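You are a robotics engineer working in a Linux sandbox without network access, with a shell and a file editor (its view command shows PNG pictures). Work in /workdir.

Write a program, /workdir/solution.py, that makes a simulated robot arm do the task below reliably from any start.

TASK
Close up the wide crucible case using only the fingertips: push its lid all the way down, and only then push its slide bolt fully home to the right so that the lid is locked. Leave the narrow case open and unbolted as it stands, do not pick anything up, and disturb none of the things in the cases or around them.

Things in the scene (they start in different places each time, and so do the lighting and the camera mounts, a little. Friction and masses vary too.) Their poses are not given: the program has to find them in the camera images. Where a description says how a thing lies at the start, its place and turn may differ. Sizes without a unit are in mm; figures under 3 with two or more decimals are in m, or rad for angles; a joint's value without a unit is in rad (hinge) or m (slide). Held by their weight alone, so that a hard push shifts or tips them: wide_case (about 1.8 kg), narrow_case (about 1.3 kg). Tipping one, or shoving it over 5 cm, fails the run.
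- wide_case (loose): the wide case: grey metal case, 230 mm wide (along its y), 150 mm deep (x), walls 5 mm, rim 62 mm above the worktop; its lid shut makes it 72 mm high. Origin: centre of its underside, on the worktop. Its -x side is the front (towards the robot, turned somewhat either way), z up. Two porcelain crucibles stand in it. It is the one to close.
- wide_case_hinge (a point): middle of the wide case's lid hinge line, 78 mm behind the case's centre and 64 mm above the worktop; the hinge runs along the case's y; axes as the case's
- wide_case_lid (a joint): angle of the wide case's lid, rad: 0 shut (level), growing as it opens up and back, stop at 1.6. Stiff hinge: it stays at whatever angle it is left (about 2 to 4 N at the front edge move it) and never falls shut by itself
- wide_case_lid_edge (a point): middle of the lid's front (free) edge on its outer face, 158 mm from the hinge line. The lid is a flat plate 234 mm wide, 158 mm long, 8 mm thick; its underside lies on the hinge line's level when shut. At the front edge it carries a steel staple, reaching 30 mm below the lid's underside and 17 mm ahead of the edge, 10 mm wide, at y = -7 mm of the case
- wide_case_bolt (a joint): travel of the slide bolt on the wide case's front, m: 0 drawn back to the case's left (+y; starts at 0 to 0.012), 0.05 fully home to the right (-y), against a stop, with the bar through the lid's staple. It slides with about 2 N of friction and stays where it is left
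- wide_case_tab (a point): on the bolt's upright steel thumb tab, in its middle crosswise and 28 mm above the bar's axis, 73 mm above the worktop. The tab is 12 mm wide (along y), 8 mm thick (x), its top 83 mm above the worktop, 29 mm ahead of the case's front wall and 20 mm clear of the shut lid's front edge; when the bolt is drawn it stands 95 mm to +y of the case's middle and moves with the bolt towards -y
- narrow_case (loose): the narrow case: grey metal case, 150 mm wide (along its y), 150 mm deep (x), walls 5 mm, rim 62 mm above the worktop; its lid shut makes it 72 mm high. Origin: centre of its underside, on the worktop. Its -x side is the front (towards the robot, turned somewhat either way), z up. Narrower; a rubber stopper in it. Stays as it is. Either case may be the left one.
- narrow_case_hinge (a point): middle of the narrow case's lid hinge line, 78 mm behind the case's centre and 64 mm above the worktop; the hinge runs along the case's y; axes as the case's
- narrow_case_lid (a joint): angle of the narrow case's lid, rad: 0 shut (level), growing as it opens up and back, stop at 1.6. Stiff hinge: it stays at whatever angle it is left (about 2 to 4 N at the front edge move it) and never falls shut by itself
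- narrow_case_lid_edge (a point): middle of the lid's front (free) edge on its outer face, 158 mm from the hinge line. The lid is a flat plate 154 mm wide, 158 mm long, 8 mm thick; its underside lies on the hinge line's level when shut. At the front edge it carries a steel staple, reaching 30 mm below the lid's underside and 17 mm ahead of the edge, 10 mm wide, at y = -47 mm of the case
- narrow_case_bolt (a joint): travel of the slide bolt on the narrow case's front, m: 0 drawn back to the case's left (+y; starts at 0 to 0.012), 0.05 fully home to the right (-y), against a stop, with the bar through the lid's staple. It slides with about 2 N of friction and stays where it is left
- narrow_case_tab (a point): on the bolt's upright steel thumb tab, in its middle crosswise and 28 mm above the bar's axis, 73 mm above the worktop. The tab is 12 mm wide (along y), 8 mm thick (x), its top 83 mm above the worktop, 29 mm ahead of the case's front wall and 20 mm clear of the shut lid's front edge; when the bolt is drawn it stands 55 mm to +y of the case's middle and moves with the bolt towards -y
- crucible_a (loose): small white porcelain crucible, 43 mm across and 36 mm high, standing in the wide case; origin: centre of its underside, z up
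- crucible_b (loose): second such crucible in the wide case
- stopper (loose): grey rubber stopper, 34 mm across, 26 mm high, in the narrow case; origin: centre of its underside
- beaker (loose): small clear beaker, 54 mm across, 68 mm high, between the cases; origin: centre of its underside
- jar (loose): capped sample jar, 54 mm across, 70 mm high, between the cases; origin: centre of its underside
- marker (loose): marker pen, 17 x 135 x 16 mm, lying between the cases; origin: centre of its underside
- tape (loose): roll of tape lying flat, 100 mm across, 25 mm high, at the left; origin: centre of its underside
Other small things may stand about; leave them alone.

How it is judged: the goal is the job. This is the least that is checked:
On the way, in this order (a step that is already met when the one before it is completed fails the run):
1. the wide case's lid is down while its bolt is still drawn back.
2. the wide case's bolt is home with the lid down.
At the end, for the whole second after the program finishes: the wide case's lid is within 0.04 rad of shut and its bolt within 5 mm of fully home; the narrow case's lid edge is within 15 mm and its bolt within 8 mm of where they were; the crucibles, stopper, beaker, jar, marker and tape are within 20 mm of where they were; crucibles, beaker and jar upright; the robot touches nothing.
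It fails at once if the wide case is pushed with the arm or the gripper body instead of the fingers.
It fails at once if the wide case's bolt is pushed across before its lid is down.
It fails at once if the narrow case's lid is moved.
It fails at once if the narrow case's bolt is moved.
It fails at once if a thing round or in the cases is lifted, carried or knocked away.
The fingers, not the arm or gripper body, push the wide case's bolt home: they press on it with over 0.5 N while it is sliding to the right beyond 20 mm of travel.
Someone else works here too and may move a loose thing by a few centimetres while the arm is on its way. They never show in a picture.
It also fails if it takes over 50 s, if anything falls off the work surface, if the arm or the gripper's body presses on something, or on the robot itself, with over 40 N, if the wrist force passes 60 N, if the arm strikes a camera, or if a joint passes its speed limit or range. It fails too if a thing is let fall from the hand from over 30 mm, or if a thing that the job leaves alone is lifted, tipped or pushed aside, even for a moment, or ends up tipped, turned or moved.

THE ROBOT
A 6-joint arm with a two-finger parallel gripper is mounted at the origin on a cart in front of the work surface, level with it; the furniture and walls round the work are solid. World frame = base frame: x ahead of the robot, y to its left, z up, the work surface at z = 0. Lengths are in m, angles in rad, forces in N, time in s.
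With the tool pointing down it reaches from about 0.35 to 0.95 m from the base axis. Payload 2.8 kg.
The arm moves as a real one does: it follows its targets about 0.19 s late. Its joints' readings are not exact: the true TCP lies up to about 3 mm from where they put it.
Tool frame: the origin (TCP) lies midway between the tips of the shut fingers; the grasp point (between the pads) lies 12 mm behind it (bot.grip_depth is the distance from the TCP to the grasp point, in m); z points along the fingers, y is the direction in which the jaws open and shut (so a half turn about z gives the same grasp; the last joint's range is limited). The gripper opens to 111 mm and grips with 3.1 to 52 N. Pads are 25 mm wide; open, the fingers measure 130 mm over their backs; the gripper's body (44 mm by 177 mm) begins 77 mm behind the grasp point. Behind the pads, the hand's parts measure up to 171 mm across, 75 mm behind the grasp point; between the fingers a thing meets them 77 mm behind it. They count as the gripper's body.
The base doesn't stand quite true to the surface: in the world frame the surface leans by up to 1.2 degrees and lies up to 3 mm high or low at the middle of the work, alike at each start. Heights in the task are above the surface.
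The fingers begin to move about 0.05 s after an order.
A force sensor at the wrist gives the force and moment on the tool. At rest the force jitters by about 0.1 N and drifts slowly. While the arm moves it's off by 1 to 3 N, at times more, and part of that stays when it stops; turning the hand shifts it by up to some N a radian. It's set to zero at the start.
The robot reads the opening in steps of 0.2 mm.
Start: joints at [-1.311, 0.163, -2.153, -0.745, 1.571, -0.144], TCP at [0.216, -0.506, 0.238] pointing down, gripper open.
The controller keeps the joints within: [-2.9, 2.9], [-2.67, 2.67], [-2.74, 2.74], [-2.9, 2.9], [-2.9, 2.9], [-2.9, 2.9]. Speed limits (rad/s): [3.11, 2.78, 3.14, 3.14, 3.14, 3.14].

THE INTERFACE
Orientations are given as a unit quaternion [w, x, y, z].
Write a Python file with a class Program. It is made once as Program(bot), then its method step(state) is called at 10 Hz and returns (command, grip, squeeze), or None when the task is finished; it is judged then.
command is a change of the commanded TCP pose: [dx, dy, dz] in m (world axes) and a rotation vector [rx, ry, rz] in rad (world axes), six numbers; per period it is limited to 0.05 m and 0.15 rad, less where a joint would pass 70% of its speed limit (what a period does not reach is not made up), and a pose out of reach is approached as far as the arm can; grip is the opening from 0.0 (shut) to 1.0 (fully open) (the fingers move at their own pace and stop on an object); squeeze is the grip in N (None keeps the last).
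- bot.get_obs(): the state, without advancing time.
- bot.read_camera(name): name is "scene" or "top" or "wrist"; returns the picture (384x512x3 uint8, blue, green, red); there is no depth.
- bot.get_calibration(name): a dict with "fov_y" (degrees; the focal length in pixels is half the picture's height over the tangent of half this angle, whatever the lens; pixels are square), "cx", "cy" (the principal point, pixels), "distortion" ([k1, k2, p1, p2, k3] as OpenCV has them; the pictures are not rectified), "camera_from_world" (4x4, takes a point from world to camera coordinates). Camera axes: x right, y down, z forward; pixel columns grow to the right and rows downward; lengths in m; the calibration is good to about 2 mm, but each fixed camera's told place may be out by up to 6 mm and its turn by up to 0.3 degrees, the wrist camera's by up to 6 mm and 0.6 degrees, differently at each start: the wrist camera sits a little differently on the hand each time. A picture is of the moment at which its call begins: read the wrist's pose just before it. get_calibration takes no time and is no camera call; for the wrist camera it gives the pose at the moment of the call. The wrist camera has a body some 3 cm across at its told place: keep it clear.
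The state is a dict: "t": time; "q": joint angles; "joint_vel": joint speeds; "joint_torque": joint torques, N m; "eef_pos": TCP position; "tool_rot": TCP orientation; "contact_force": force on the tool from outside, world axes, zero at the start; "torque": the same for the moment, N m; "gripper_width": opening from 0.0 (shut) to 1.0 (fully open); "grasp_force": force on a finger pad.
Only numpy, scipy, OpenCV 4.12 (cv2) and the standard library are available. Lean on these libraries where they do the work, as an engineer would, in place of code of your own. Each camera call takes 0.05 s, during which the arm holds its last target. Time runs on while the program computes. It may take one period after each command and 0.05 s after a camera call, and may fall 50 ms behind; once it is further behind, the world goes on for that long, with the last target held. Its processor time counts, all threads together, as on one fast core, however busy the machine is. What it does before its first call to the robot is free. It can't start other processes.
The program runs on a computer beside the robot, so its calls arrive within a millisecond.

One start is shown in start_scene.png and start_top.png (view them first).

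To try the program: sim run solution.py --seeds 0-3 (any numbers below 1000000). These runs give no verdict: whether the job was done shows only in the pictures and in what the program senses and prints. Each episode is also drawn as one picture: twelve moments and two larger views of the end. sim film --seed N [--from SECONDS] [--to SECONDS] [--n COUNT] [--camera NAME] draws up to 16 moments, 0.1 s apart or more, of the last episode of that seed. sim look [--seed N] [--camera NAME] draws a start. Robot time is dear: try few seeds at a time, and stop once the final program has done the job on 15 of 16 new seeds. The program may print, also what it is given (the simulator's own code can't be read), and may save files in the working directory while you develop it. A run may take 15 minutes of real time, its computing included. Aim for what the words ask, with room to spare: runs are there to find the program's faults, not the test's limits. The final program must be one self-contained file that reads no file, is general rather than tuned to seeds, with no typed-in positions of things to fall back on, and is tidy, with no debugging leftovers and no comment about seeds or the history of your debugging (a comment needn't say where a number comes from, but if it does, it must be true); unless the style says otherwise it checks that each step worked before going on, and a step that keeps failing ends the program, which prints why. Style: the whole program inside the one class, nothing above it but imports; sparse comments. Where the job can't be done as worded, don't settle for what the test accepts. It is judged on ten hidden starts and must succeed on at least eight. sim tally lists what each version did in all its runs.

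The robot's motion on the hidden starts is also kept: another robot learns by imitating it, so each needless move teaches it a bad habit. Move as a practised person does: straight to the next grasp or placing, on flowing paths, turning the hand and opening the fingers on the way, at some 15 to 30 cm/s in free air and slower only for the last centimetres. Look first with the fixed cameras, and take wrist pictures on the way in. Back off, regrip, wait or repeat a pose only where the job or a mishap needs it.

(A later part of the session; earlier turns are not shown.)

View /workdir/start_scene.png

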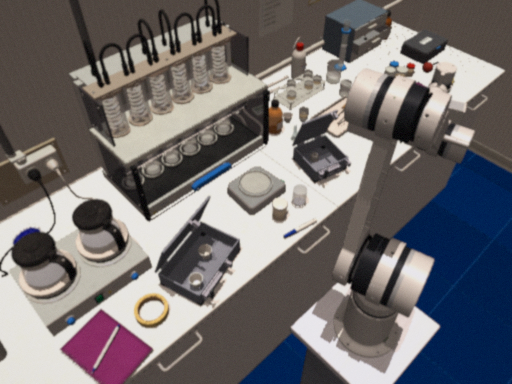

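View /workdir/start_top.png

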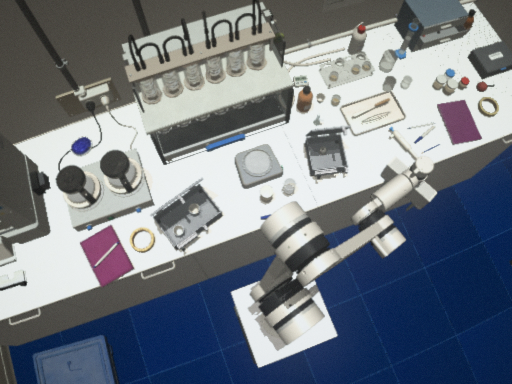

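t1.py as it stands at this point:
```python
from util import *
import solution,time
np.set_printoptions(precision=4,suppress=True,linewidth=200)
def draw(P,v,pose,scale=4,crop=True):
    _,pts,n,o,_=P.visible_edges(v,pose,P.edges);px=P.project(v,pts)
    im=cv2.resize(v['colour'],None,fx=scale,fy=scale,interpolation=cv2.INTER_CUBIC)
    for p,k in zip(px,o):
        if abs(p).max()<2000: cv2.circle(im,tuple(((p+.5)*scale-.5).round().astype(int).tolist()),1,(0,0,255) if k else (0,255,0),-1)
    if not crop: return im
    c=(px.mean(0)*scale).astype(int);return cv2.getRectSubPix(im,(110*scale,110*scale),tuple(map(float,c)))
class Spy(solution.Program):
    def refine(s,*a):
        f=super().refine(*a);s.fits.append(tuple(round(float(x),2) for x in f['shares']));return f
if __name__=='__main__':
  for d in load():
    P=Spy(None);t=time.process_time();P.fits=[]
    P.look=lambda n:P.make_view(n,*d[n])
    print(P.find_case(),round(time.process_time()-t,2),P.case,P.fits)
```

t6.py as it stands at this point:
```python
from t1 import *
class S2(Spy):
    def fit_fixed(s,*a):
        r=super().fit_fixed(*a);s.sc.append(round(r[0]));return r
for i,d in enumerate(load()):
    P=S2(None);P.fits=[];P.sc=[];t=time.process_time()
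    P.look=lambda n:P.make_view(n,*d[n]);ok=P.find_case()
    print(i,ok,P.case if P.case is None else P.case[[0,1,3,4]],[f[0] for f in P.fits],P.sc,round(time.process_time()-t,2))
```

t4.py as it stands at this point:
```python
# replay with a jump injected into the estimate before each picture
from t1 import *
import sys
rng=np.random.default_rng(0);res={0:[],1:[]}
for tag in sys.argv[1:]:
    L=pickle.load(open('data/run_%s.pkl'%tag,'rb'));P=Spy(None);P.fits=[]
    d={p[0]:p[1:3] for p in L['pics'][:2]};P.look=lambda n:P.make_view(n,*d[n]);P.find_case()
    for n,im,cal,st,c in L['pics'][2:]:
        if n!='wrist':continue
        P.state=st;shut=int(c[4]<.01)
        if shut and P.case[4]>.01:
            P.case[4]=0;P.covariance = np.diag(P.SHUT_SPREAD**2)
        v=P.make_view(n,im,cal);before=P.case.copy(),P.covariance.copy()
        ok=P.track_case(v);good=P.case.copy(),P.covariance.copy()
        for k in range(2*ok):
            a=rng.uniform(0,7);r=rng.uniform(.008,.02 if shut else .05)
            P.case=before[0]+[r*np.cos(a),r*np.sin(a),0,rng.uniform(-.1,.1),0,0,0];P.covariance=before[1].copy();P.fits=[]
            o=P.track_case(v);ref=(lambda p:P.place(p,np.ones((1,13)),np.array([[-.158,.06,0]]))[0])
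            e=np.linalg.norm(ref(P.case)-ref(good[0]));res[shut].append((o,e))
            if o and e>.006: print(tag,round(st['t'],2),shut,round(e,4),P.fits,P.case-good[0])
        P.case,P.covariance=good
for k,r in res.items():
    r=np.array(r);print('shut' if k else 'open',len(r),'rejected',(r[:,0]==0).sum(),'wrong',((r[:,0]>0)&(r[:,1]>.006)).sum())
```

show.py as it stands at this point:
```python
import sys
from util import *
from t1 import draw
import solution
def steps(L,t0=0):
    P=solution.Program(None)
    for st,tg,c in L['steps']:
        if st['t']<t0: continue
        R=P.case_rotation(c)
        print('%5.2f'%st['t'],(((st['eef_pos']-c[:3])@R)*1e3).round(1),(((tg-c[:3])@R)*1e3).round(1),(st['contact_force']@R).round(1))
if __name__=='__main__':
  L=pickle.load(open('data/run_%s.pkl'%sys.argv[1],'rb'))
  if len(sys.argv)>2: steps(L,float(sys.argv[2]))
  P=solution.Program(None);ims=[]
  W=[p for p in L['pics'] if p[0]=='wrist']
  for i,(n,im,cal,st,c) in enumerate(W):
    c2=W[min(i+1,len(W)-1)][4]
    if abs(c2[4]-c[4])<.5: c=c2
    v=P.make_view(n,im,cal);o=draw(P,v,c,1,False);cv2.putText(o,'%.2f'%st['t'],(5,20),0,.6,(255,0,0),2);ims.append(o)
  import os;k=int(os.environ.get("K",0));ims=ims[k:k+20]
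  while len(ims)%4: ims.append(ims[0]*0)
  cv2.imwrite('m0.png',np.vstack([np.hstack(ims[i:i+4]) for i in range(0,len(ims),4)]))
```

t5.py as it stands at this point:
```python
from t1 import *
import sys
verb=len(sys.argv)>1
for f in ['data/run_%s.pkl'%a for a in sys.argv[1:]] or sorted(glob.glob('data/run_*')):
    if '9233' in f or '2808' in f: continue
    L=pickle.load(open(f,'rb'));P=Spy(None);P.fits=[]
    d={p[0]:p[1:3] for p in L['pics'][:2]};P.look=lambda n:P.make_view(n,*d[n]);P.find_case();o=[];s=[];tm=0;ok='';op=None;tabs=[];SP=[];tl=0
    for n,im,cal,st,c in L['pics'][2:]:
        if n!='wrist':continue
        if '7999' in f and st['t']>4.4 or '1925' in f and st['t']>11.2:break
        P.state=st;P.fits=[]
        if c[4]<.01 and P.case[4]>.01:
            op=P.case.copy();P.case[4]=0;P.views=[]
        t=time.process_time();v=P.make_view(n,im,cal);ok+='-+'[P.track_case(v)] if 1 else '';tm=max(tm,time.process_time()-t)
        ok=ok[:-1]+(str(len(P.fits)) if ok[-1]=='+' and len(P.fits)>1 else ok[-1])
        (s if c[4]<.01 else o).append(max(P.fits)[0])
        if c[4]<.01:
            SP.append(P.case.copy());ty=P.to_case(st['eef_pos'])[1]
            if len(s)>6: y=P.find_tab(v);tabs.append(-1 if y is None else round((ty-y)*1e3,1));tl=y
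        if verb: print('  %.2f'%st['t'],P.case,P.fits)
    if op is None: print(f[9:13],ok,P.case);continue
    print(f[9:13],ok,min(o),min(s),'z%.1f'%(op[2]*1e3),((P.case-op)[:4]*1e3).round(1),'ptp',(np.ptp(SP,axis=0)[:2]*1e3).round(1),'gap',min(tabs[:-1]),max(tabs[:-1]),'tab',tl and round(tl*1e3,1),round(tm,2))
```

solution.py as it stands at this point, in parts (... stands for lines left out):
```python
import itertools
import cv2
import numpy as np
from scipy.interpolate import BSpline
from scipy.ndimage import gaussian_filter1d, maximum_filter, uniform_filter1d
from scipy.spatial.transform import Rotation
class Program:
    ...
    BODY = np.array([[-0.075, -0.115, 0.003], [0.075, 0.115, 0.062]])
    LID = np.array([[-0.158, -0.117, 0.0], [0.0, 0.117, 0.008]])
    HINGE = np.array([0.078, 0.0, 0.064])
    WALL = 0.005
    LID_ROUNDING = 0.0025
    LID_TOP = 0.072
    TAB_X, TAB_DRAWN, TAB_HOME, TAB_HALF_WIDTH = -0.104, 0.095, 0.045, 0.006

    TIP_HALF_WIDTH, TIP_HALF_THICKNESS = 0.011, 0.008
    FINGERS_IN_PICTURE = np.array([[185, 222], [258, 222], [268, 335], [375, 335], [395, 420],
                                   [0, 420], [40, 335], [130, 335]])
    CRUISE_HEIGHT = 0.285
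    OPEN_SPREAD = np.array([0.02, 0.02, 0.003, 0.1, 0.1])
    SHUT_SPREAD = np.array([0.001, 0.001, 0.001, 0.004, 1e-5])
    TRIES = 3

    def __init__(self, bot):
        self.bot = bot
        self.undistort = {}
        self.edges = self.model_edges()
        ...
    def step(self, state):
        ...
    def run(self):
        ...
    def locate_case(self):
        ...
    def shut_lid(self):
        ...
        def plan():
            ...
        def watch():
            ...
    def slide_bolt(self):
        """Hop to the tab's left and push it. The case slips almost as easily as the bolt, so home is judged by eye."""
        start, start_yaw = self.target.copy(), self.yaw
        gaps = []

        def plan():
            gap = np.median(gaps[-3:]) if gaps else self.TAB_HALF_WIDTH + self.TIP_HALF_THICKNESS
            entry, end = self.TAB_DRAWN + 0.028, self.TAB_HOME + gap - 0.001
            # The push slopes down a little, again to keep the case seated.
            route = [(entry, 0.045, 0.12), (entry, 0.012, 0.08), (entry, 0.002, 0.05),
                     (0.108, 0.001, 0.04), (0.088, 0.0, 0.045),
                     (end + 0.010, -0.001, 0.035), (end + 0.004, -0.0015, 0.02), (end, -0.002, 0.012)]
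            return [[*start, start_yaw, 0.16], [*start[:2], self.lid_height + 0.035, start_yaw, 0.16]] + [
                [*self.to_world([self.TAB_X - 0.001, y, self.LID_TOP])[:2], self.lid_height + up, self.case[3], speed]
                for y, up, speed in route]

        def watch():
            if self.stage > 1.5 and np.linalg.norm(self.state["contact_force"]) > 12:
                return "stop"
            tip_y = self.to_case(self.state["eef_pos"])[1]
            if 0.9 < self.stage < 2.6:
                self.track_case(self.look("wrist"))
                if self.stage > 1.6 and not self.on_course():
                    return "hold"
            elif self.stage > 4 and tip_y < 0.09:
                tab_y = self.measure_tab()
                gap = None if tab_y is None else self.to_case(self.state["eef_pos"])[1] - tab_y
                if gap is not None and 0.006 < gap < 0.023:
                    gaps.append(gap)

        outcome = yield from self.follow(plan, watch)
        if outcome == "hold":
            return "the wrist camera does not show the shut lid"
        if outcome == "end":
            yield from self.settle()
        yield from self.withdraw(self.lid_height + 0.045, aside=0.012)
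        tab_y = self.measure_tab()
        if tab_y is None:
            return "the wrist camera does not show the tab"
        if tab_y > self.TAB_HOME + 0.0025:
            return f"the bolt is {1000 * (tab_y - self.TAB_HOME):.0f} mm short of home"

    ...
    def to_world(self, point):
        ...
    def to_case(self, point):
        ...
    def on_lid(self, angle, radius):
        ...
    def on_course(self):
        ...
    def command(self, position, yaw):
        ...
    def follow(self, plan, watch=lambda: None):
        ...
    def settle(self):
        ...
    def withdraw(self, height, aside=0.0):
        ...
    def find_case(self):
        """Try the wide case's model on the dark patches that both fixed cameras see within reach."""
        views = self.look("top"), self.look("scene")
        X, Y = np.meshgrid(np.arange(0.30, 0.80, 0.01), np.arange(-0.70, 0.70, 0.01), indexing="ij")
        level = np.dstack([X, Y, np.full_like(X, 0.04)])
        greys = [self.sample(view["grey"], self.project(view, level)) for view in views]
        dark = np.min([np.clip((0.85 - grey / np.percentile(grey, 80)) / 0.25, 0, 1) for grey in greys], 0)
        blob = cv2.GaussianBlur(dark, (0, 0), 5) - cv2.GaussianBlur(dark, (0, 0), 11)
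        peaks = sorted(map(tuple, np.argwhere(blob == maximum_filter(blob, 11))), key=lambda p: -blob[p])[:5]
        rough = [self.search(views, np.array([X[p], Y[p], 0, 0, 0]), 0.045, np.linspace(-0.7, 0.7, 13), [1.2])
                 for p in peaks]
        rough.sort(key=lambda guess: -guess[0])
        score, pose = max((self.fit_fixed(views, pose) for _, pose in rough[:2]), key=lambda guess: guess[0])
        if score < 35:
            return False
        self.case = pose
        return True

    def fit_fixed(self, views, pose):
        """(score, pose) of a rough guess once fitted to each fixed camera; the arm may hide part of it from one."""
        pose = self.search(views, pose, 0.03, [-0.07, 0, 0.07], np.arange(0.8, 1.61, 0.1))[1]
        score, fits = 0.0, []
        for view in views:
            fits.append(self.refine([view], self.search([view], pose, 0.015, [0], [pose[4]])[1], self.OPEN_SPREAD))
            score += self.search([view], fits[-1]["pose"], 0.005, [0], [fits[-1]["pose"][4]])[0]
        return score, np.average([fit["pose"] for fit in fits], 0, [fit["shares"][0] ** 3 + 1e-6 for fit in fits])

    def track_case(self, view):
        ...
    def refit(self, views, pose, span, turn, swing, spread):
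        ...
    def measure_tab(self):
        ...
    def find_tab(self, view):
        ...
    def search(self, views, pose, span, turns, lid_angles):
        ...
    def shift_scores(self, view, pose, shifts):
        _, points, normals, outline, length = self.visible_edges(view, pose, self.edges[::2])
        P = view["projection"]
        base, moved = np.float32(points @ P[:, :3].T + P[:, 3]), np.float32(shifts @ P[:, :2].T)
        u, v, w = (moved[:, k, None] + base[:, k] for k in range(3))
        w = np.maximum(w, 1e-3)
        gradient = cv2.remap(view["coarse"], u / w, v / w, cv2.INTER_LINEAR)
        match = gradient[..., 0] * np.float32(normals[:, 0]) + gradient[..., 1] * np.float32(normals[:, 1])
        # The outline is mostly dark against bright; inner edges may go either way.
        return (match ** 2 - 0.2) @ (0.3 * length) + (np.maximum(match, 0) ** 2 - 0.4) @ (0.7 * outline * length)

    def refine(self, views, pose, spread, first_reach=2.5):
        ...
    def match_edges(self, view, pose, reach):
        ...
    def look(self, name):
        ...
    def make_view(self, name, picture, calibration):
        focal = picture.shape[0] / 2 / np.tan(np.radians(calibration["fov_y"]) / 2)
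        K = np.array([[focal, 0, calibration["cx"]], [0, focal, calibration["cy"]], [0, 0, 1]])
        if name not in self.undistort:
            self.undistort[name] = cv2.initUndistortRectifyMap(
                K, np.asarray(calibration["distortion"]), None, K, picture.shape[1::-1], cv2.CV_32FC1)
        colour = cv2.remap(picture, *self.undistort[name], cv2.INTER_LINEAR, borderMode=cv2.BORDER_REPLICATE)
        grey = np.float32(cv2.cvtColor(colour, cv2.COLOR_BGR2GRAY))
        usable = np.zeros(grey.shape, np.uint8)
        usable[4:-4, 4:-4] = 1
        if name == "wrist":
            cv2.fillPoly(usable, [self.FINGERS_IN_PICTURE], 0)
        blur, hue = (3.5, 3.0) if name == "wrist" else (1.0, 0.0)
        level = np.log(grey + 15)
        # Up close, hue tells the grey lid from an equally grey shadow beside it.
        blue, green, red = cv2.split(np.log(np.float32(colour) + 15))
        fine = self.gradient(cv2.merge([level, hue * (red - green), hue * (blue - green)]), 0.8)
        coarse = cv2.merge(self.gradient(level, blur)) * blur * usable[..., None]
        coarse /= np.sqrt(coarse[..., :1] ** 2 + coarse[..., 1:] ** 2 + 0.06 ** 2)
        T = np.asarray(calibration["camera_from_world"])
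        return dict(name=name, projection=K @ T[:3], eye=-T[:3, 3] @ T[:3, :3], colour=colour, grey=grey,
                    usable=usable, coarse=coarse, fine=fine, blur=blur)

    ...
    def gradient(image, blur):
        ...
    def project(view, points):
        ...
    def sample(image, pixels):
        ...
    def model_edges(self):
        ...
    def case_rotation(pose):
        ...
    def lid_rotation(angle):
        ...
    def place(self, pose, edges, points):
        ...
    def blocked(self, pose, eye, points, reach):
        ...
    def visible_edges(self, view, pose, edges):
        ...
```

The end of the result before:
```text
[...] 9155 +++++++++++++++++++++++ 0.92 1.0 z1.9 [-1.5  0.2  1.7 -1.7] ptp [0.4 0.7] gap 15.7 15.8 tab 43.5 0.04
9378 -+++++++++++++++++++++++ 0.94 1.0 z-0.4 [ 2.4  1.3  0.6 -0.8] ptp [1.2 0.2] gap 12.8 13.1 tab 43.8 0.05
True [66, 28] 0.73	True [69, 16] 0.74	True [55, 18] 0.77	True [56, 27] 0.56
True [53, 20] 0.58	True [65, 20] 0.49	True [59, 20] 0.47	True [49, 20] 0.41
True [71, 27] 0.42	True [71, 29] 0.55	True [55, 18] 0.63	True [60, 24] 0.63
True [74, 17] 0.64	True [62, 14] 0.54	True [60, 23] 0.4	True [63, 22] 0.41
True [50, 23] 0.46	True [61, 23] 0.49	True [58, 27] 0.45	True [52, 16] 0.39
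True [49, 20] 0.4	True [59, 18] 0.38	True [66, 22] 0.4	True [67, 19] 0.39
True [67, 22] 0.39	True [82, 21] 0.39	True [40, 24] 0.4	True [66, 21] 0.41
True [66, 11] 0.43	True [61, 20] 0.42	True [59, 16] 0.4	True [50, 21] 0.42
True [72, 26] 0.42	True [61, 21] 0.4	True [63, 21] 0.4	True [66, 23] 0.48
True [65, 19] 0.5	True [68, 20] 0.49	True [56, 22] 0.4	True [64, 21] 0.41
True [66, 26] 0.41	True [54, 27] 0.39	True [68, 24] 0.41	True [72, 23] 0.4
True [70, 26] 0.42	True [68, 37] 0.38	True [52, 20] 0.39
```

```bash
cd /workdir; python3 - <<'E'
s=open('solution.py').read()
def rep(a,b):
    global s
    assert a in s,a
    s=s.replace(a,b)
rep("np.array([0.001, 0.001, 0.001, 0.004, 1e-5])","np.array([0.001, 0.001, 0.002, 0.005, 1e-5])")
rep("self.TAB_HOME + gap - 0.001\n","self.TAB_HOME + gap - 0.0017\n")
rep("self.TAB_HOME + 0.0025:","self.TAB_HOME + 0.0015:")
rep("if score < 35","if score < 30")
rep('''            fits.append(self.refine([view], self.search([view], pose, 0.015, [0], [pose[4]])[1], self.OPEN_SPREAD))
''','''            start = self.search([view], pose, 0.015, [-0.035, 0, 0.035], [pose[4]])[1]
            fits.append(self.refine([view], start, self.OPEN_SPREAD))
''')
open('solution.py','w').write(s)
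E
cat > t4.py <<'E'
# replay in which the stored estimate and the earlier views are displaced, as after a move of the case
from t1 import *
rng=np.random.default_rng(0);res={0:[],1:[]}
for f in sorted(glob.glob('data/run_*')):
    if any(k in f for k in ('9233','2808','7999','1925')): continue
    L=pickle.load(open(f,'rb'));P=Spy(None);P.fits=[]
    d={p[0]:p[1:3] for p in L['pics'][:2]};P.look=lambda n:P.make_view(n,*d[n]);P.find_case()
    W=[(P.make_view(n,im,cal),st,int(c[4]<.01)) for n,im,cal,st,c in L['pics'][2:] if n=='wrist'];hist=[]
    for v,st,shut in W:
        P.state=st
        if shut and P.case[4]>.01: P.case[4]=0;P.views=[]
        b=(P.case.copy(),list(P.views));P.track_case(v);hist.append((b,P.case.copy()))
    no=sum(1-w[2] for w in W)
    for i,last in ((0,no-1),(no-6,no-1),(no-4,no-1),(no-2,no-1),(no,no+5),(no+2,no+5)):
        a=rng.uniform(0,7);r=rng.uniform(.015,.05);dy=rng.uniform(-.1,.1);dx=np.array([r*np.cos(a),r*np.sin(a),0])
        (c,vs),_=hist[i];Rz=P.case_rotation([0,0,0,dy]);M=np.eye(4);M[:3,:3]=Rz;M[:3,3]=c[:3]+dx-Rz@c[:3]
        P.case=c+[*dx,dy,0];P.views=[dict(v,projection=v['projection']@np.linalg.inv(M),eye=Rz@v['eye']+M[:3,3]) for v in vs];oks='';tm=0
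        for v,st,shut in W[i:last+1]:
            P.state=st;t=time.process_time();oks+='-+'[P.track_case(v)];tm=max(tm,time.process_time()-t)
        ref=lambda p:P.place(p,np.ones((1,13)),np.array([[-.158,.06,0]]))[0]
        e=np.linalg.norm(ref(P.case)-ref(hist[last][1]));res[shut].append(('+' in oks[-3:],e,tm))
        if e>.005: print(f[9:13],i,shut,oks,round(e,3),dx[:2],P.case-hist[last][1])
for k,r in res.items():
    r=np.array(r);print('shut' if k else 'open',len(r),'held',(r[:,0]==0).sum(),'wrong',((r[:,0]>0)&(r[:,1]>.005)).sum(),'time',r[:,2].max())
E
export OMP_NUM_THREADS=1; (python3 t5.py > a5; python3 t6.py | awk '{print $(NF-2),$(NF-1)}' | paste - - - - - - - - >> a5) & python3 t4.py; wait; cat a5
```

```text
5091 10 1 ++++++ 0.023 [0.0254 0.0117] [ 0.0227  0.0012  0.     -0.0002  0.    ]
open 68 held 0 wrong 0 time 0.23184995600000136
shut 34 held 0 wrong 1 time 0.10372456500000027
1124 ++++++++++++++++++++++++ 0.94 1.0 z0.3 [ 0.   0.1  2.1 -0.8] ptp [0.3 0.3] gap 10.4 10.6 tab 43.8 0.06
1925 -+++++++++++++++++++++++ 0.94 0.94 z2.3 [ 2.  -0.4  0.5 -2.9] ptp [2.4 0.9] gap 14.8 15.0 tab 41.5 0.05
2340 22+2++++++++++++++++++++ 0.87 0.97 z-1.0 [-1.   0.7  2.5  2.8] ptp [0.4 0.2] gap 17.2 17.4 tab 43.5 0.08
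3576 2++++++++++++++++++++++ 0.96 1.0 z1.1 [-0.3  1.5  2.4  0.4] ptp [0.3 0.9] gap 17.8 18.0 tab 44.3 0.04
3814 -++++++++++++++++++++++ 0.9 0.97 z0.1 [ 1.1 -0.   0.9  4. ] ptp [1.  0.3] gap 14.7 14.9 tab 43.8 0.05
4007 ++++2++++++++++++++++++ 0.85 1.0 z2.2 [ 0.6 -0.5  1.3 -0.2] ptp [0.7 0.6] gap 14.0 14.1 tab 44.0 0.12
4725 +++++++++++++++++++++++ 0.98 1.0 z0.8 [-0.1  0.8  1.7 -1.1] ptp [0.6 0.6] gap 16.6 16.8 tab 43.5 0.05
5028 ++++++++++++++++++++++++ 0.97 0.97 z4.0 [-0.2  0.   1.9 -1.9] ptp [0.4 0.3] gap 12.7 13.0 tab 43.5 0.09
5091 +++2++++++++++++++++++++ 0.89 0.97 z7.7 [ 0.8  0.3  2.3 -2.3] ptp [0.9 0.6] gap 16.3 17.1 tab 43.3 0.08
5554 --++++++++++++++++++++++ 0.98 1.0 z1.9 [1.  1.  1.2 1. ] ptp [0.4 0.2] gap 13.7 14.0 tab 43.5 0.05
6231 2+2+++++++++++++++++++++ 0.9 0.91 z-0.3 [ 0.6 -0.2  1.   2.1] ptp [0.6 0.3] gap 15.9 16.1 tab 44.0 0.11
6349 +++++++++++++++++++++++ 0.92 1.0 z-0.5 [ 1.2  0.8  1.5 -5.7] ptp [0.7 0.2] gap 14.5 14.6 tab 43.5 0.05
7199 22++++++++++++++++++++++ 0.99 0.97 z-4.2 [-0.   0.4  0.7 -0.4] ptp [0.3 0.2] gap 16.0 16.2 tab 44.0 0.06
7617 +++++++++++++++++++++++++ 0.95 0.97 z4.4 [ 1.2 -0.7  2.1 -2.4] ptp [1.6 1.2] gap 8.9 9.2 tab 43.5 0.06
7999 ++++++++++ [ 0.5664  0.1735  0.0047 -0.0472  1.0271]
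8299 ---+++++++++++++++++++++++ 0.93 0.97 z1.8 [ 0.  -0.4  1.1  3.5] ptp [0.5 0.6] gap 15.6 15.8 tab 43.5 0.05
8753 22+++++++++++++++++++++ 0.9 1.0 z6.3 [-0.6  0.2  2.8  0.7] ptp [0.2 0.3] gap 13.7 14.1 tab 43.8 0.1
9155 +++++++++++++++++++++++ 0.92 1.0 z1.9 [-1.3 -0.1  2.4 -1.3] ptp [0.5 0.4] gap 15.6 15.8 tab 43.8 0.04
9378 -+++++++++++++++++++++++ 0.94 0.97 z-0.4 [ 2.5  1.1  1.  -0.5] ptp [1.2 0.2] gap 12.8 13.0 tab 44.0 0.04
[64, 28]	[70, 17]	[55, 19]	[56, 27]	[55, 20]	[65, 20]	[59, 20]	[49, 20]
[71, 26]	[71, 25]	[55, 18]	[60, 24]	[74, 17]	[62, 14]	[60, 23]	[64, 22]
[50, 25]	[61, 25]	[58, 28]	[52, 16]	[49, 20]	[59, 18]	[66, 22]	[67, 19]
[66, 22]	[82, 21]	[52, 24]	[66, 22]	[62, 14]	[61, 20]	[59, 16]	[50, 21]
[72, 25]	[61, 21]	[64, 22]	[66, 23]	[65, 19]	[67, 21]	[56, 22]	[65, 21]
[66, 27]	[54, 27]	[67, 24]	[76, 24]	[70, 27]	[68, 39]	[53, 22]
```

```bash
cd /workdir; cat solution.py wrap.txt > dev.py; (sim run dev.py --seeds 1002; sim run dev.py --seeds 1012) | grep -v drawn
cat dev.py - > fb.py <<'E'
B2 = Program
class Program(B2):
    def find_case(self):
        ok = super().find_case(); self.case += [-0.04, -0.02, 0, -0.1, 0]; return ok
    def track_case(self, *a, **k):
        if self.case[4] > .01 and self.stage < 2.4:
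            self.seen_at = self.state['t']; return True
        return super().track_case(*a, **k)
E
sim run fb.py --seeds 19 | grep -v drawn; python3 show.py 7999 10.2; python3 show.py 1925 8.6
```

```text
seed 1002: ran (12.23 s, 0.28 s of it while the program computed)
  peaks (forces smoothed over 0.04 s; joint_speed as a share of its limit): {'wrist_N': 20.05, 'joint_speed': 0.22}
  printed:
    The lid is shut and the bolt is home.
    log 1925 -+++++++++++++++++++++++ open [ 0.4611 -0.4256  0.0023 -0.0246  1.3535]
    lid slip mm [ 0.1079  0.2922  1.2221 -3.4834] bolt slip [ 1.7501 -0.6514  0.1764] touch -3.1
    tabs [(74.3, 89.0), (68.5, 83.4), (63.0, 77.9), (57.5, 72.5), (53.0, 67.9), (49.5, 64.4), (46.8, 61.6), (43.0, 67.9)]
1 run
seed 1012: ran (13.57 s, 0.27 s of it while the program computed)
  peaks (forces smoothed over 0.04 s; joint_speed as a share of its limit): {'wrist_N': 18.06, 'joint_speed': 0.2}
  printed:
    jump 2.97 [-0.0026  0.0039  0.005  -0.0005  0.0037]
    The lid is shut and the bolt is home.
    log 7999 +++++++++++++++++++++++++ open [ 0.5663  0.1736  0.0047 -0.0466  1.0286]
    lid slip mm [ 0.0167  0.7103  1.3128 -1.153 ] bolt slip [ 0.0455 -0.3442  0.9826] touch -0.1
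    tabs [(78.8, 88.6), (73.3, 83.0), (67.3, 77.0), (61.3, 71.0), (56.0, 65.8), (51.8, 61.5), (48.5, 58.3), (45.8, 55.7), (43.3, 62.7)]
1 run
seed 19: ran (11.8 s, 0.25 s of it while the program computed)
  peaks (forces smoothed over 0.04 s; joint_speed as a share of its limit): {'wrist_N': 18.94, 'joint_speed': 0.25}
  printed:
    jump 1.85 [ 0.0393  0.009  -0.005   0.0902  0.0202]
    The lid is shut and the bolt is home.
    log 9057 ++++++++++++++++++++ open [ 0.4439 -0.4746 -0.0028 -0.116   1.3762]
    lid slip mm [-2.1158 -0.2183  2.9969 -0.0369] bolt slip [-0.6383 -0.1282  1.7725] touch 1.5
    tabs [(77.5, 88.9), (71.5, 83.2), (65.8, 77.3), (60.0, 71.4), (55.0, 66.4), (51.0, 62.4), (47.8, 59.3), (43.0, 65.4)]
1 run
10.27 [-105.    77.    69.5] [-105.    64.2   68.5] [-2.1  2.3 -0.4]
10.42 [-104.9   71.    69.3] [-105.    60.4   68.1] [-2.7  2.5 -0.5]
10.57 [-104.6   65.8   69.2] [-104.9   57.5   67.8] [-2.6  2.6  1.1]
10.72 [-104.5   61.5   69.1] [-105.    55.2   67.6] [-2.   2.6  1.4]
10.87 [-104.4   58.3   68.9] [-104.9   53.4   67.4] [-1.4  2.8  1.7]
11.02 [-104.4   55.7   68.6] [-105.    53.1   67.4] [0.2 2.4 2.6]
11.17 [-104.5   54.1   68.5] [-105.    53.1   67.4] [-1.8  4.5  5. ]
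11.27 [-104.6   53.4   68.4] [-105.    53.1   67.4] [-1.8  4.7  5.5]
11.37 [-104.6   53.    68.3] [-105.    58.1   70.4] [-1.6  4.7  5. ]
11.47 [-104.6   53.    68.4] [-105.    62.1   79.9] [-1.5  4.6  4.3]
11.57 [-104.3   53.    69.6] [-105.    63.9   89.8] [ 0.8  0.8 -0.4]
11.67 [-106.8   53.5   72. ] [-105.    64.6   98.4] [-2.  -0.3 -1.8]
11.77 [-105.8   57.5   81.5] [-105.    64.9  105.8] [ 0.1 -0.1 -0. ]
11.87 [-105.    59.9   92. ] [-105.   65.  112.] [-0.8 -0.1  1.1]
11.97 [-104.8   61.1  100.6] [-105.    65.1  114.4] [-0.3 -0.   0.3]
12.07 [-104.5   62.7  107.7] [-104.9   65.3  114.3] [-0.3  0.7  0.4]
 8.68 [-104.4   93.1   68.5] [-105.    81.8   66.7] [1.6 2.1 2.3]
 8.78 [-104.5   89.    68.2] [-105.    76.3   66.6] [1.4 2.7 2.4]
 8.93 [-104.9   83.4   68.3] [-105.1   71.1   66.9] [0.4 2.8 2.8]
 9.08 [-105.1   77.9   68.8] [-105.1   66.7   67.4] [0.7 2.7 2.5]
 9.23 [-105.2   72.5   68.7] [-105.1   63.6   67.4] [0.  1.8 2.2]
 9.38 [-105.3   67.9   68.3] [-105.1   61.2   67.1] [-0.1  3.1  2.4]
 9.53 [-105.2   64.4   67.8] [-105.1   59.2   66.7] [-0.3  1.8  2.1]
 9.68 [-105.3   61.6   67.4] [-105.1   58.2   66.4] [-1.1  2.2  2.1]
 9.83 [-105.1   59.6   67.2] [-105.1   58.2   66.4] [-1.5  2.1  2.4]
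 9.93 [-105.1   58.7   67.1] [-105.1   58.2   66.4] [-1.6  4.   4.5]
10.03 [-105.1   58.2   67. ] [-105.1   63.2   69.4] [-2.5  4.3  4.7]
10.13 [-105.    58.1   66.9] [-105.1   67.2   78.9] [-1.6  3.7  3.9]
10.23 [-105.4   58.4   66.7] [-105.1   69.    88.8] [-0.3  0.2 -0.3]
10.33 [-106.5   60.2   70.2] [-105.1   69.7   97.4] [-1.1  0.3 -1.2]
10.43 [-106.5   63.4   80.2] [-105.1   70.   104.8] [-1.5  0.6 -0.7]
10.53 [-105.4   64.5   92. ] [-105.1   70.1  111.1] [-0.   0.7 -0.1]
10.63 [-105.1   65.8  100.8] [-105.1   70.2  113.4] [ 0.1  0.7 -0.2]
10.73 [-105.1   67.9  107.1] [-105.    70.3  113.4] [-0.2  1.1  0.1]
```

```bash
cd /workdir; awk 'length>120{print FILENAME": "FNR}' solution.py; sim run solution.py --seeds 2000-2015 > final.txt; grep -v drawn final.txt | grep -v printed: | cut -c1-140 | sed 's/(forces.*limit)//'
python3 - <<'E'
import cv2,re,numpy as np
fs=re.findall(r'picture: (\S+)',open('final.txt').read());print(len(fs))
ims=[cv2.imread(f)[675:] for f in fs]
t=[np.hstack([cv2.resize(i[:,:600],(400,300),interpolation=cv2.INTER_AREA),i[70:370,700:1100]]) for i in ims]
for k in (0,1): cv2.imwrite('m%d.png'%k,np.vstack([np.hstack(t[8*k+j:8*k+j+2]) for j in range(0,8,2)]))
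E
```

View /workdir/m0.png

View /workdir/m1.png

```text
seed 2000: ran (11.57 s, 0.27 s of it while the program computed)
  peaks : {'wrist_N': 22.39, 'joint_speed': 0.3}
    The lid is shut and the bolt is home.
seed 2001: ran (12.02 s, 0.27 s of it while the program computed)
  peaks : {'wrist_N': 20.18, 'joint_speed': 0.22}
    The lid is shut and the bolt is home.
seed 2002: ran (11.41 s, 0.21 s of it while the program computed)
  peaks : {'wrist_N': 18.48, 'joint_speed': 0.3}
    The lid is shut and the bolt is home.
seed 2003: ran (11.15 s, 0.25 s of it while the program computed)
  peaks : {'wrist_N': 19.05, 'joint_speed': 0.3}
    The lid is shut and the bolt is home.
seed 2004: ran (11.07 s, 0.27 s of it while the program computed)
  peaks : {'wrist_N': 20.43, 'joint_speed': 0.28}
    The lid is shut and the bolt is home.
seed 2005: ran (13.22 s, 0.23 s of it while the program computed)
  peaks : {'wrist_N': 22.31, 'joint_speed': 0.19}
    The lid is shut and the bolt is home.
seed 2006: ran (13.07 s, 0.17 s of it while the program computed)
  peaks : {'wrist_N': 29.15, 'joint_speed': 0.2}
    The lid is shut and the bolt is home.
seed 2007: ran (11.21 s, 0.31 s of it while the program computed)
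  peaks : {'wrist_N': 16.22, 'joint_speed': 0.3}
    The lid is shut and the bolt is home.
seed 2008: ran (11.91 s, 0.31 s of it while the program computed)
  peaks : {'wrist_N': 24.04, 'joint_speed': 0.19}
    The lid is shut and the bolt is home.
seed 2009: ran (13.17 s, 0.17 s of it while the program computed)
  peaks : {'wrist_N': 23.53, 'joint_speed': 0.22}
    The lid is shut and the bolt is home.
seed 2010: ran (2.8 s, 0.6 s of it while the program computed)
  peaks : {'wrist_N': 0.04, 'joint_speed': 0.0}
    locate_case: the fixed cameras do not show the wide case
    locate_case: the fixed cameras do not show the wide case
    locate_case: the fixed cameras do not show the wide case
    Giving up: locate_case failed 3 times.
seed 2011: ran (11.71 s, 0.41 s of it while the program computed)
  peaks : {'wrist_N': 15.84, 'joint_speed': 0.16}
    The lid is shut and the bolt is home.
seed 2012: ran (13.71 s, 0.31 s of it while the program computed)
  peaks : {'wrist_N': 23.14, 'joint_speed': 0.2}
    The lid is shut and the bolt is home.
seed 2013: ran (11.39 s, 0.29 s of it while the program computed)
  peaks : {'wrist_N': 19.36, 'joint_speed': 0.26}
    The lid is shut and the bolt is home.
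seed 2014: ran (12.97 s, 0.17 s of it while the program computed)
  peaks : {'wrist_N': 28.69, 'joint_speed': 0.21}
    The lid is shut and the bolt is home.
seed 2015: ran (12.02 s, 0.27 s of it while the program computed)
  peaks : {'wrist_N': 19.37, 'joint_speed': 0.31}
    The lid is shut and the bolt is home.
16 run
16
```

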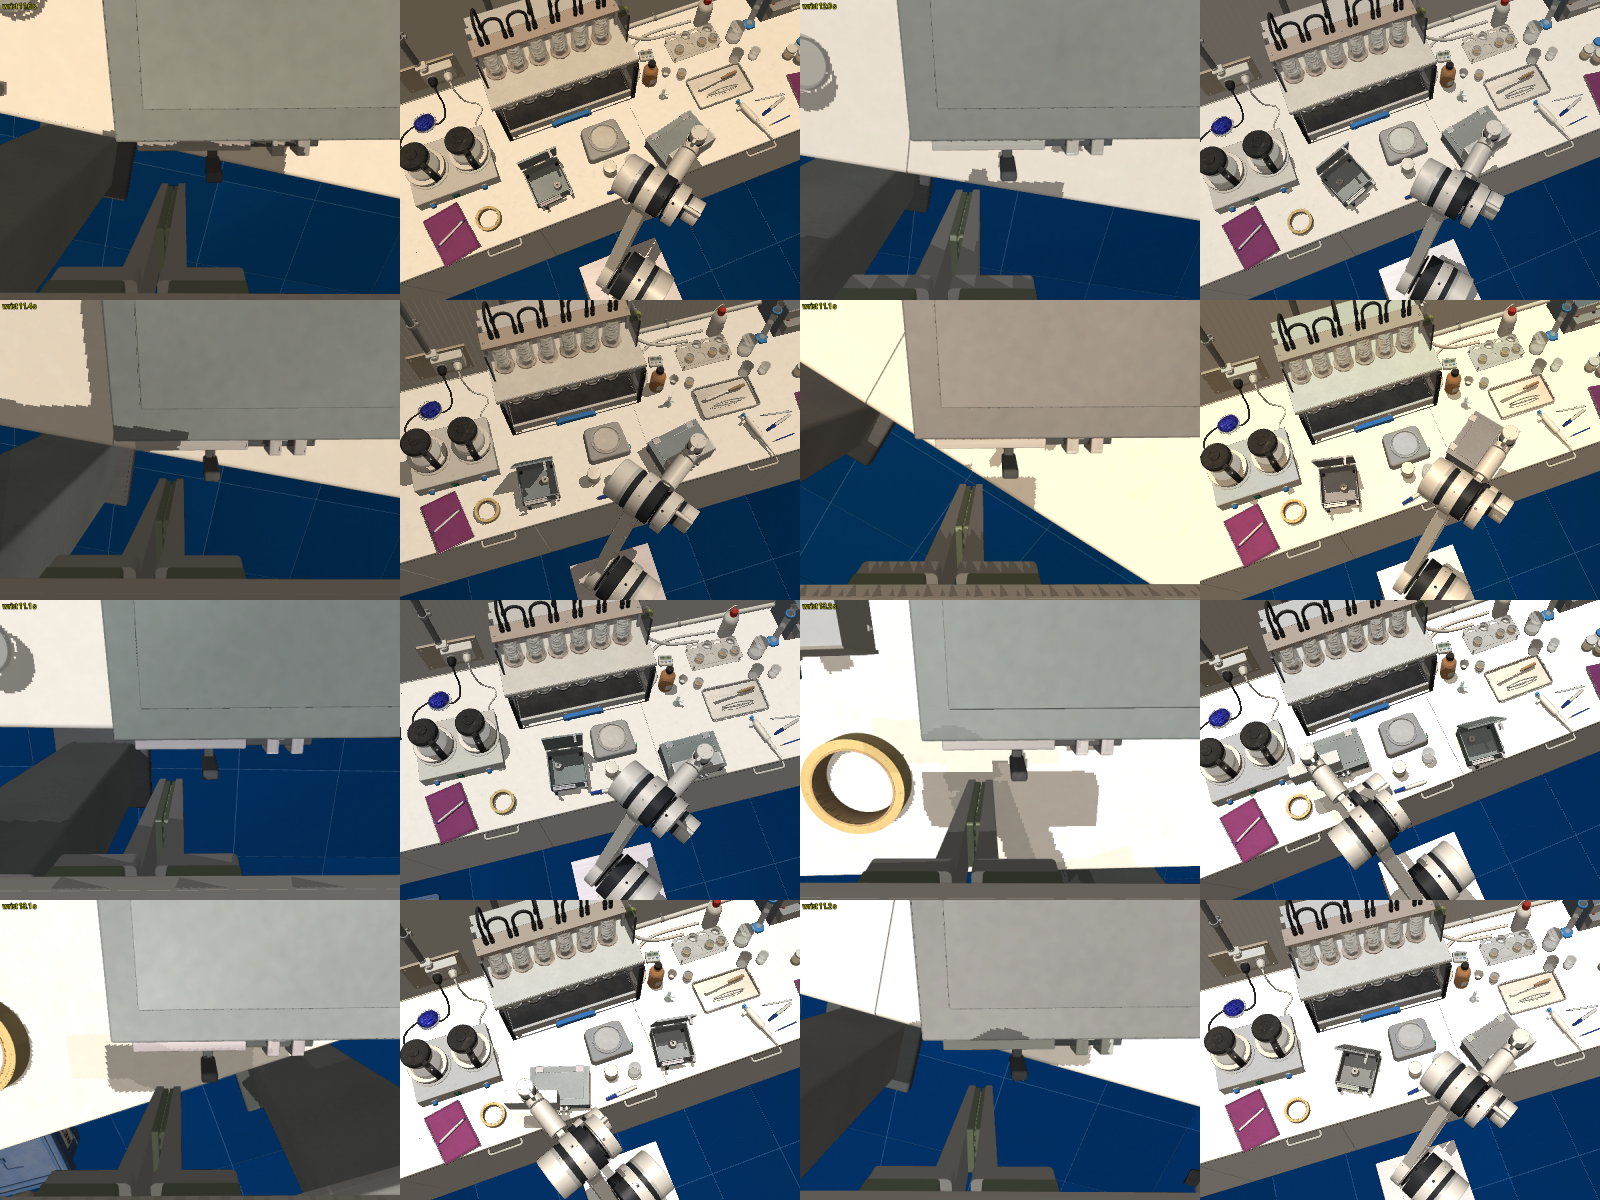

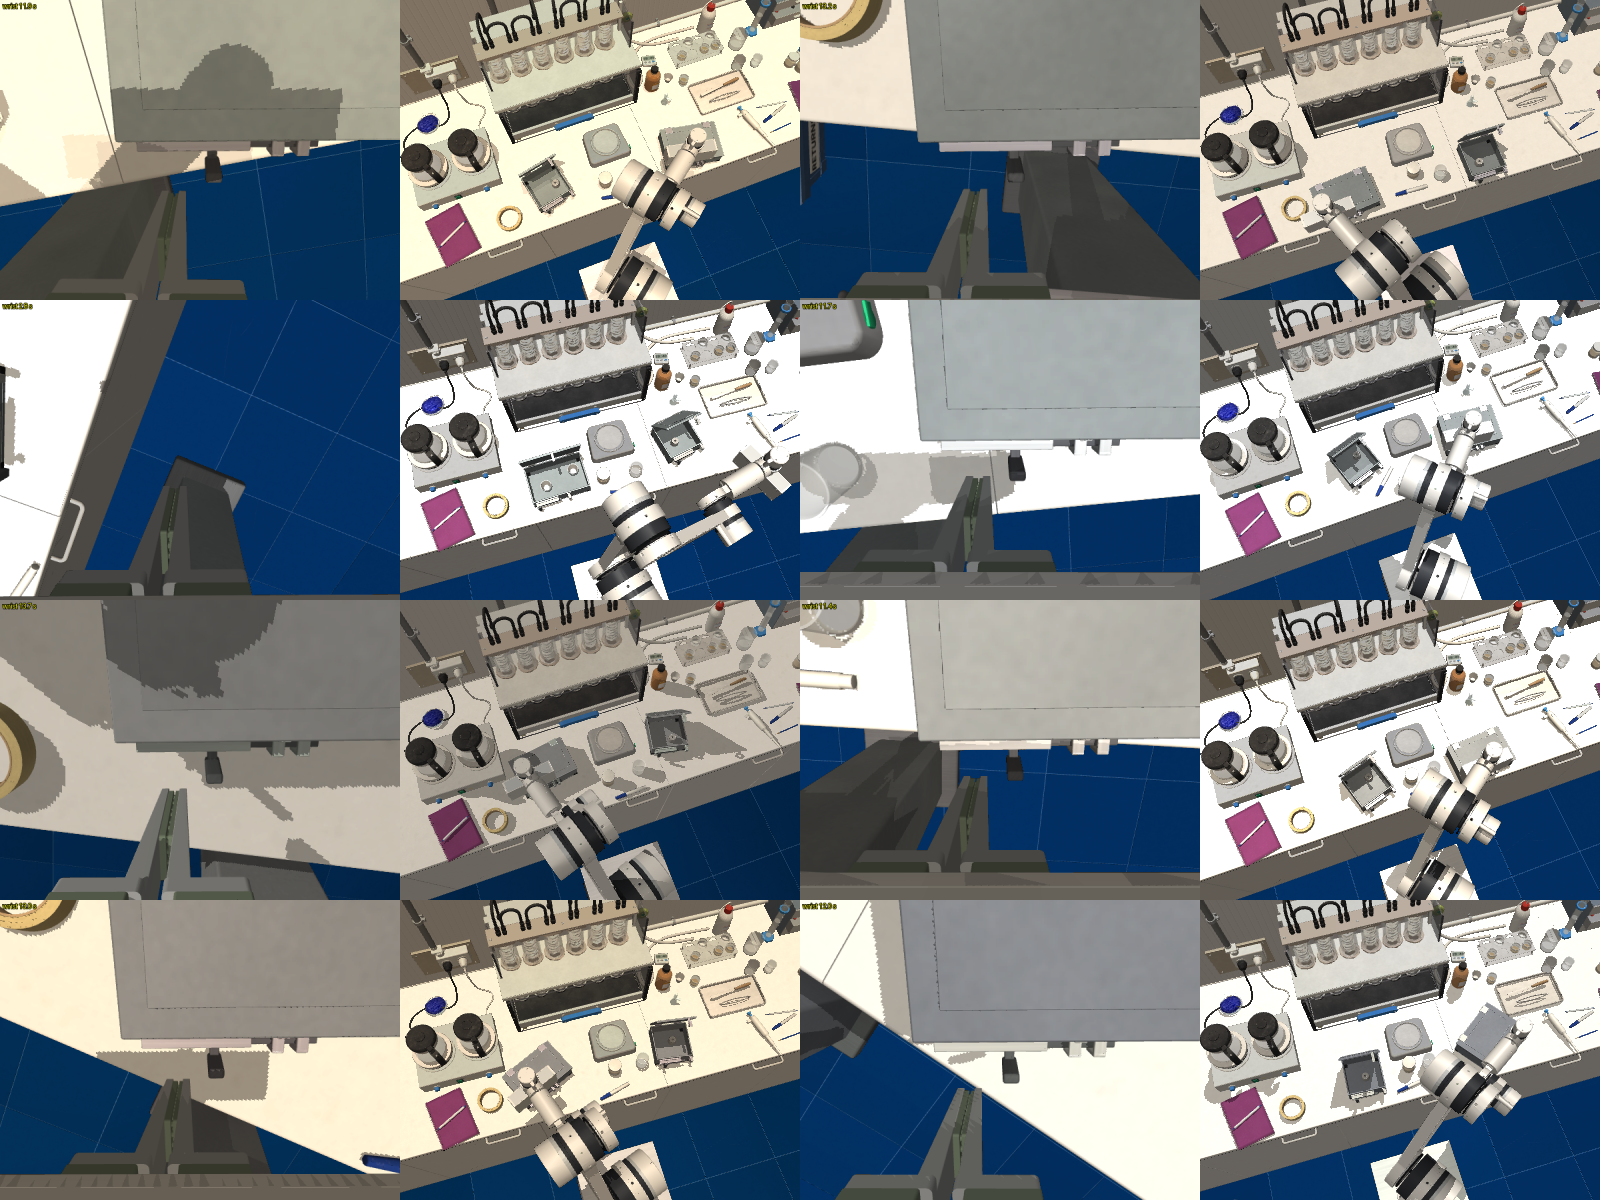

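```bash
cd /workdir; sim tally; mkdir -p dev && mv data *.txt a5 o1 o2 m?.png dev.py diff.py f?.py probe*.py show.py t?.py util.py v?.py vis.py dev/; rm -rf __pycache__; ls; grep -n "print\|open(\|seed" solution.py; grep -n "^[^ ]" solution.py
```

```text
version 1, probe.py: 47 runs, on seeds 0-15,19,21-50; peak wrist force 0 N, highest fall 0 mm, largest shift of a thing to be left alone 0 mm
version 2, probe2.py: 1 runs, on seeds 3; peak wrist force 1 N, highest fall 0 mm, largest shift of a thing to be left alone 0 mm
version 3, dev.py: 2 runs, on seeds 1-2; peak wrist force 29 N, highest fall 0 mm, largest shift of a thing to be left alone 11 mm
version 4, dev.py: 14 runs, on seeds 2-15; peak wrist force 31 N, highest fall 0 mm, largest shift of a thing to be left alone 2 mm
version 5, fa.py: 2 runs, on seeds 16-17; peak wrist force 22 N, highest fall 0 mm, largest shift of a thing to be left alone 1 mm
version 6, fb.py: 2 runs, on seeds 18-19; peak wrist force 18 N, highest fall 0 mm, largest shift of a thing to be left alone 2 mm
version 7, fc.py: 1 runs, on seeds 20; peak wrist force 16 N, highest fall 0 mm, largest shift of a thing to be left alone 2 mm
version 8, solution.py: 16 runs, on seeds 1000-1015; peak wrist force 29 N, highest fall 0 mm, largest shift of a thing to be left alone 2 mm
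version 9, dev.py: 2 runs, on seeds 1002,1012; peak wrist force 19 N, highest fall 0 mm, largest shift of a thing to be left alone 2 mm
version 10, dev.py: 2 runs, on seeds 1002,1012; peak wrist force 20 N, highest fall 0 mm, largest shift of a thing to be left alone 2 mm
version 11, fb.py: 1 runs, on seeds 19; peak wrist force 19 N, highest fall 0 mm, largest shift of a thing to be left alone 2 mm
version 12, solution.py as it stands: 16 runs, on seeds 2000-2015; peak wrist force 29 N, highest fall 0 mm, largest shift of a thing to be left alone 3 mm
dev
pics
solution.py
start_scene.png
start_top.png
57:                print(f"{action.__name__}: {fault}")
59:                print(f"Giving up: {action.__name__} failed {self.TRIES} times.")
61:        print("The lid is shut and the bolt is home.")
1:import itertools
3:import cv2
4:import numpy as np
5:from scipy.interpolate import BSpline
6:from scipy.ndimage import gaussian_filter1d, maximum_filter, uniform_filter1d
7:from scipy.spatial.transform import Rotation
10:class Program:
```

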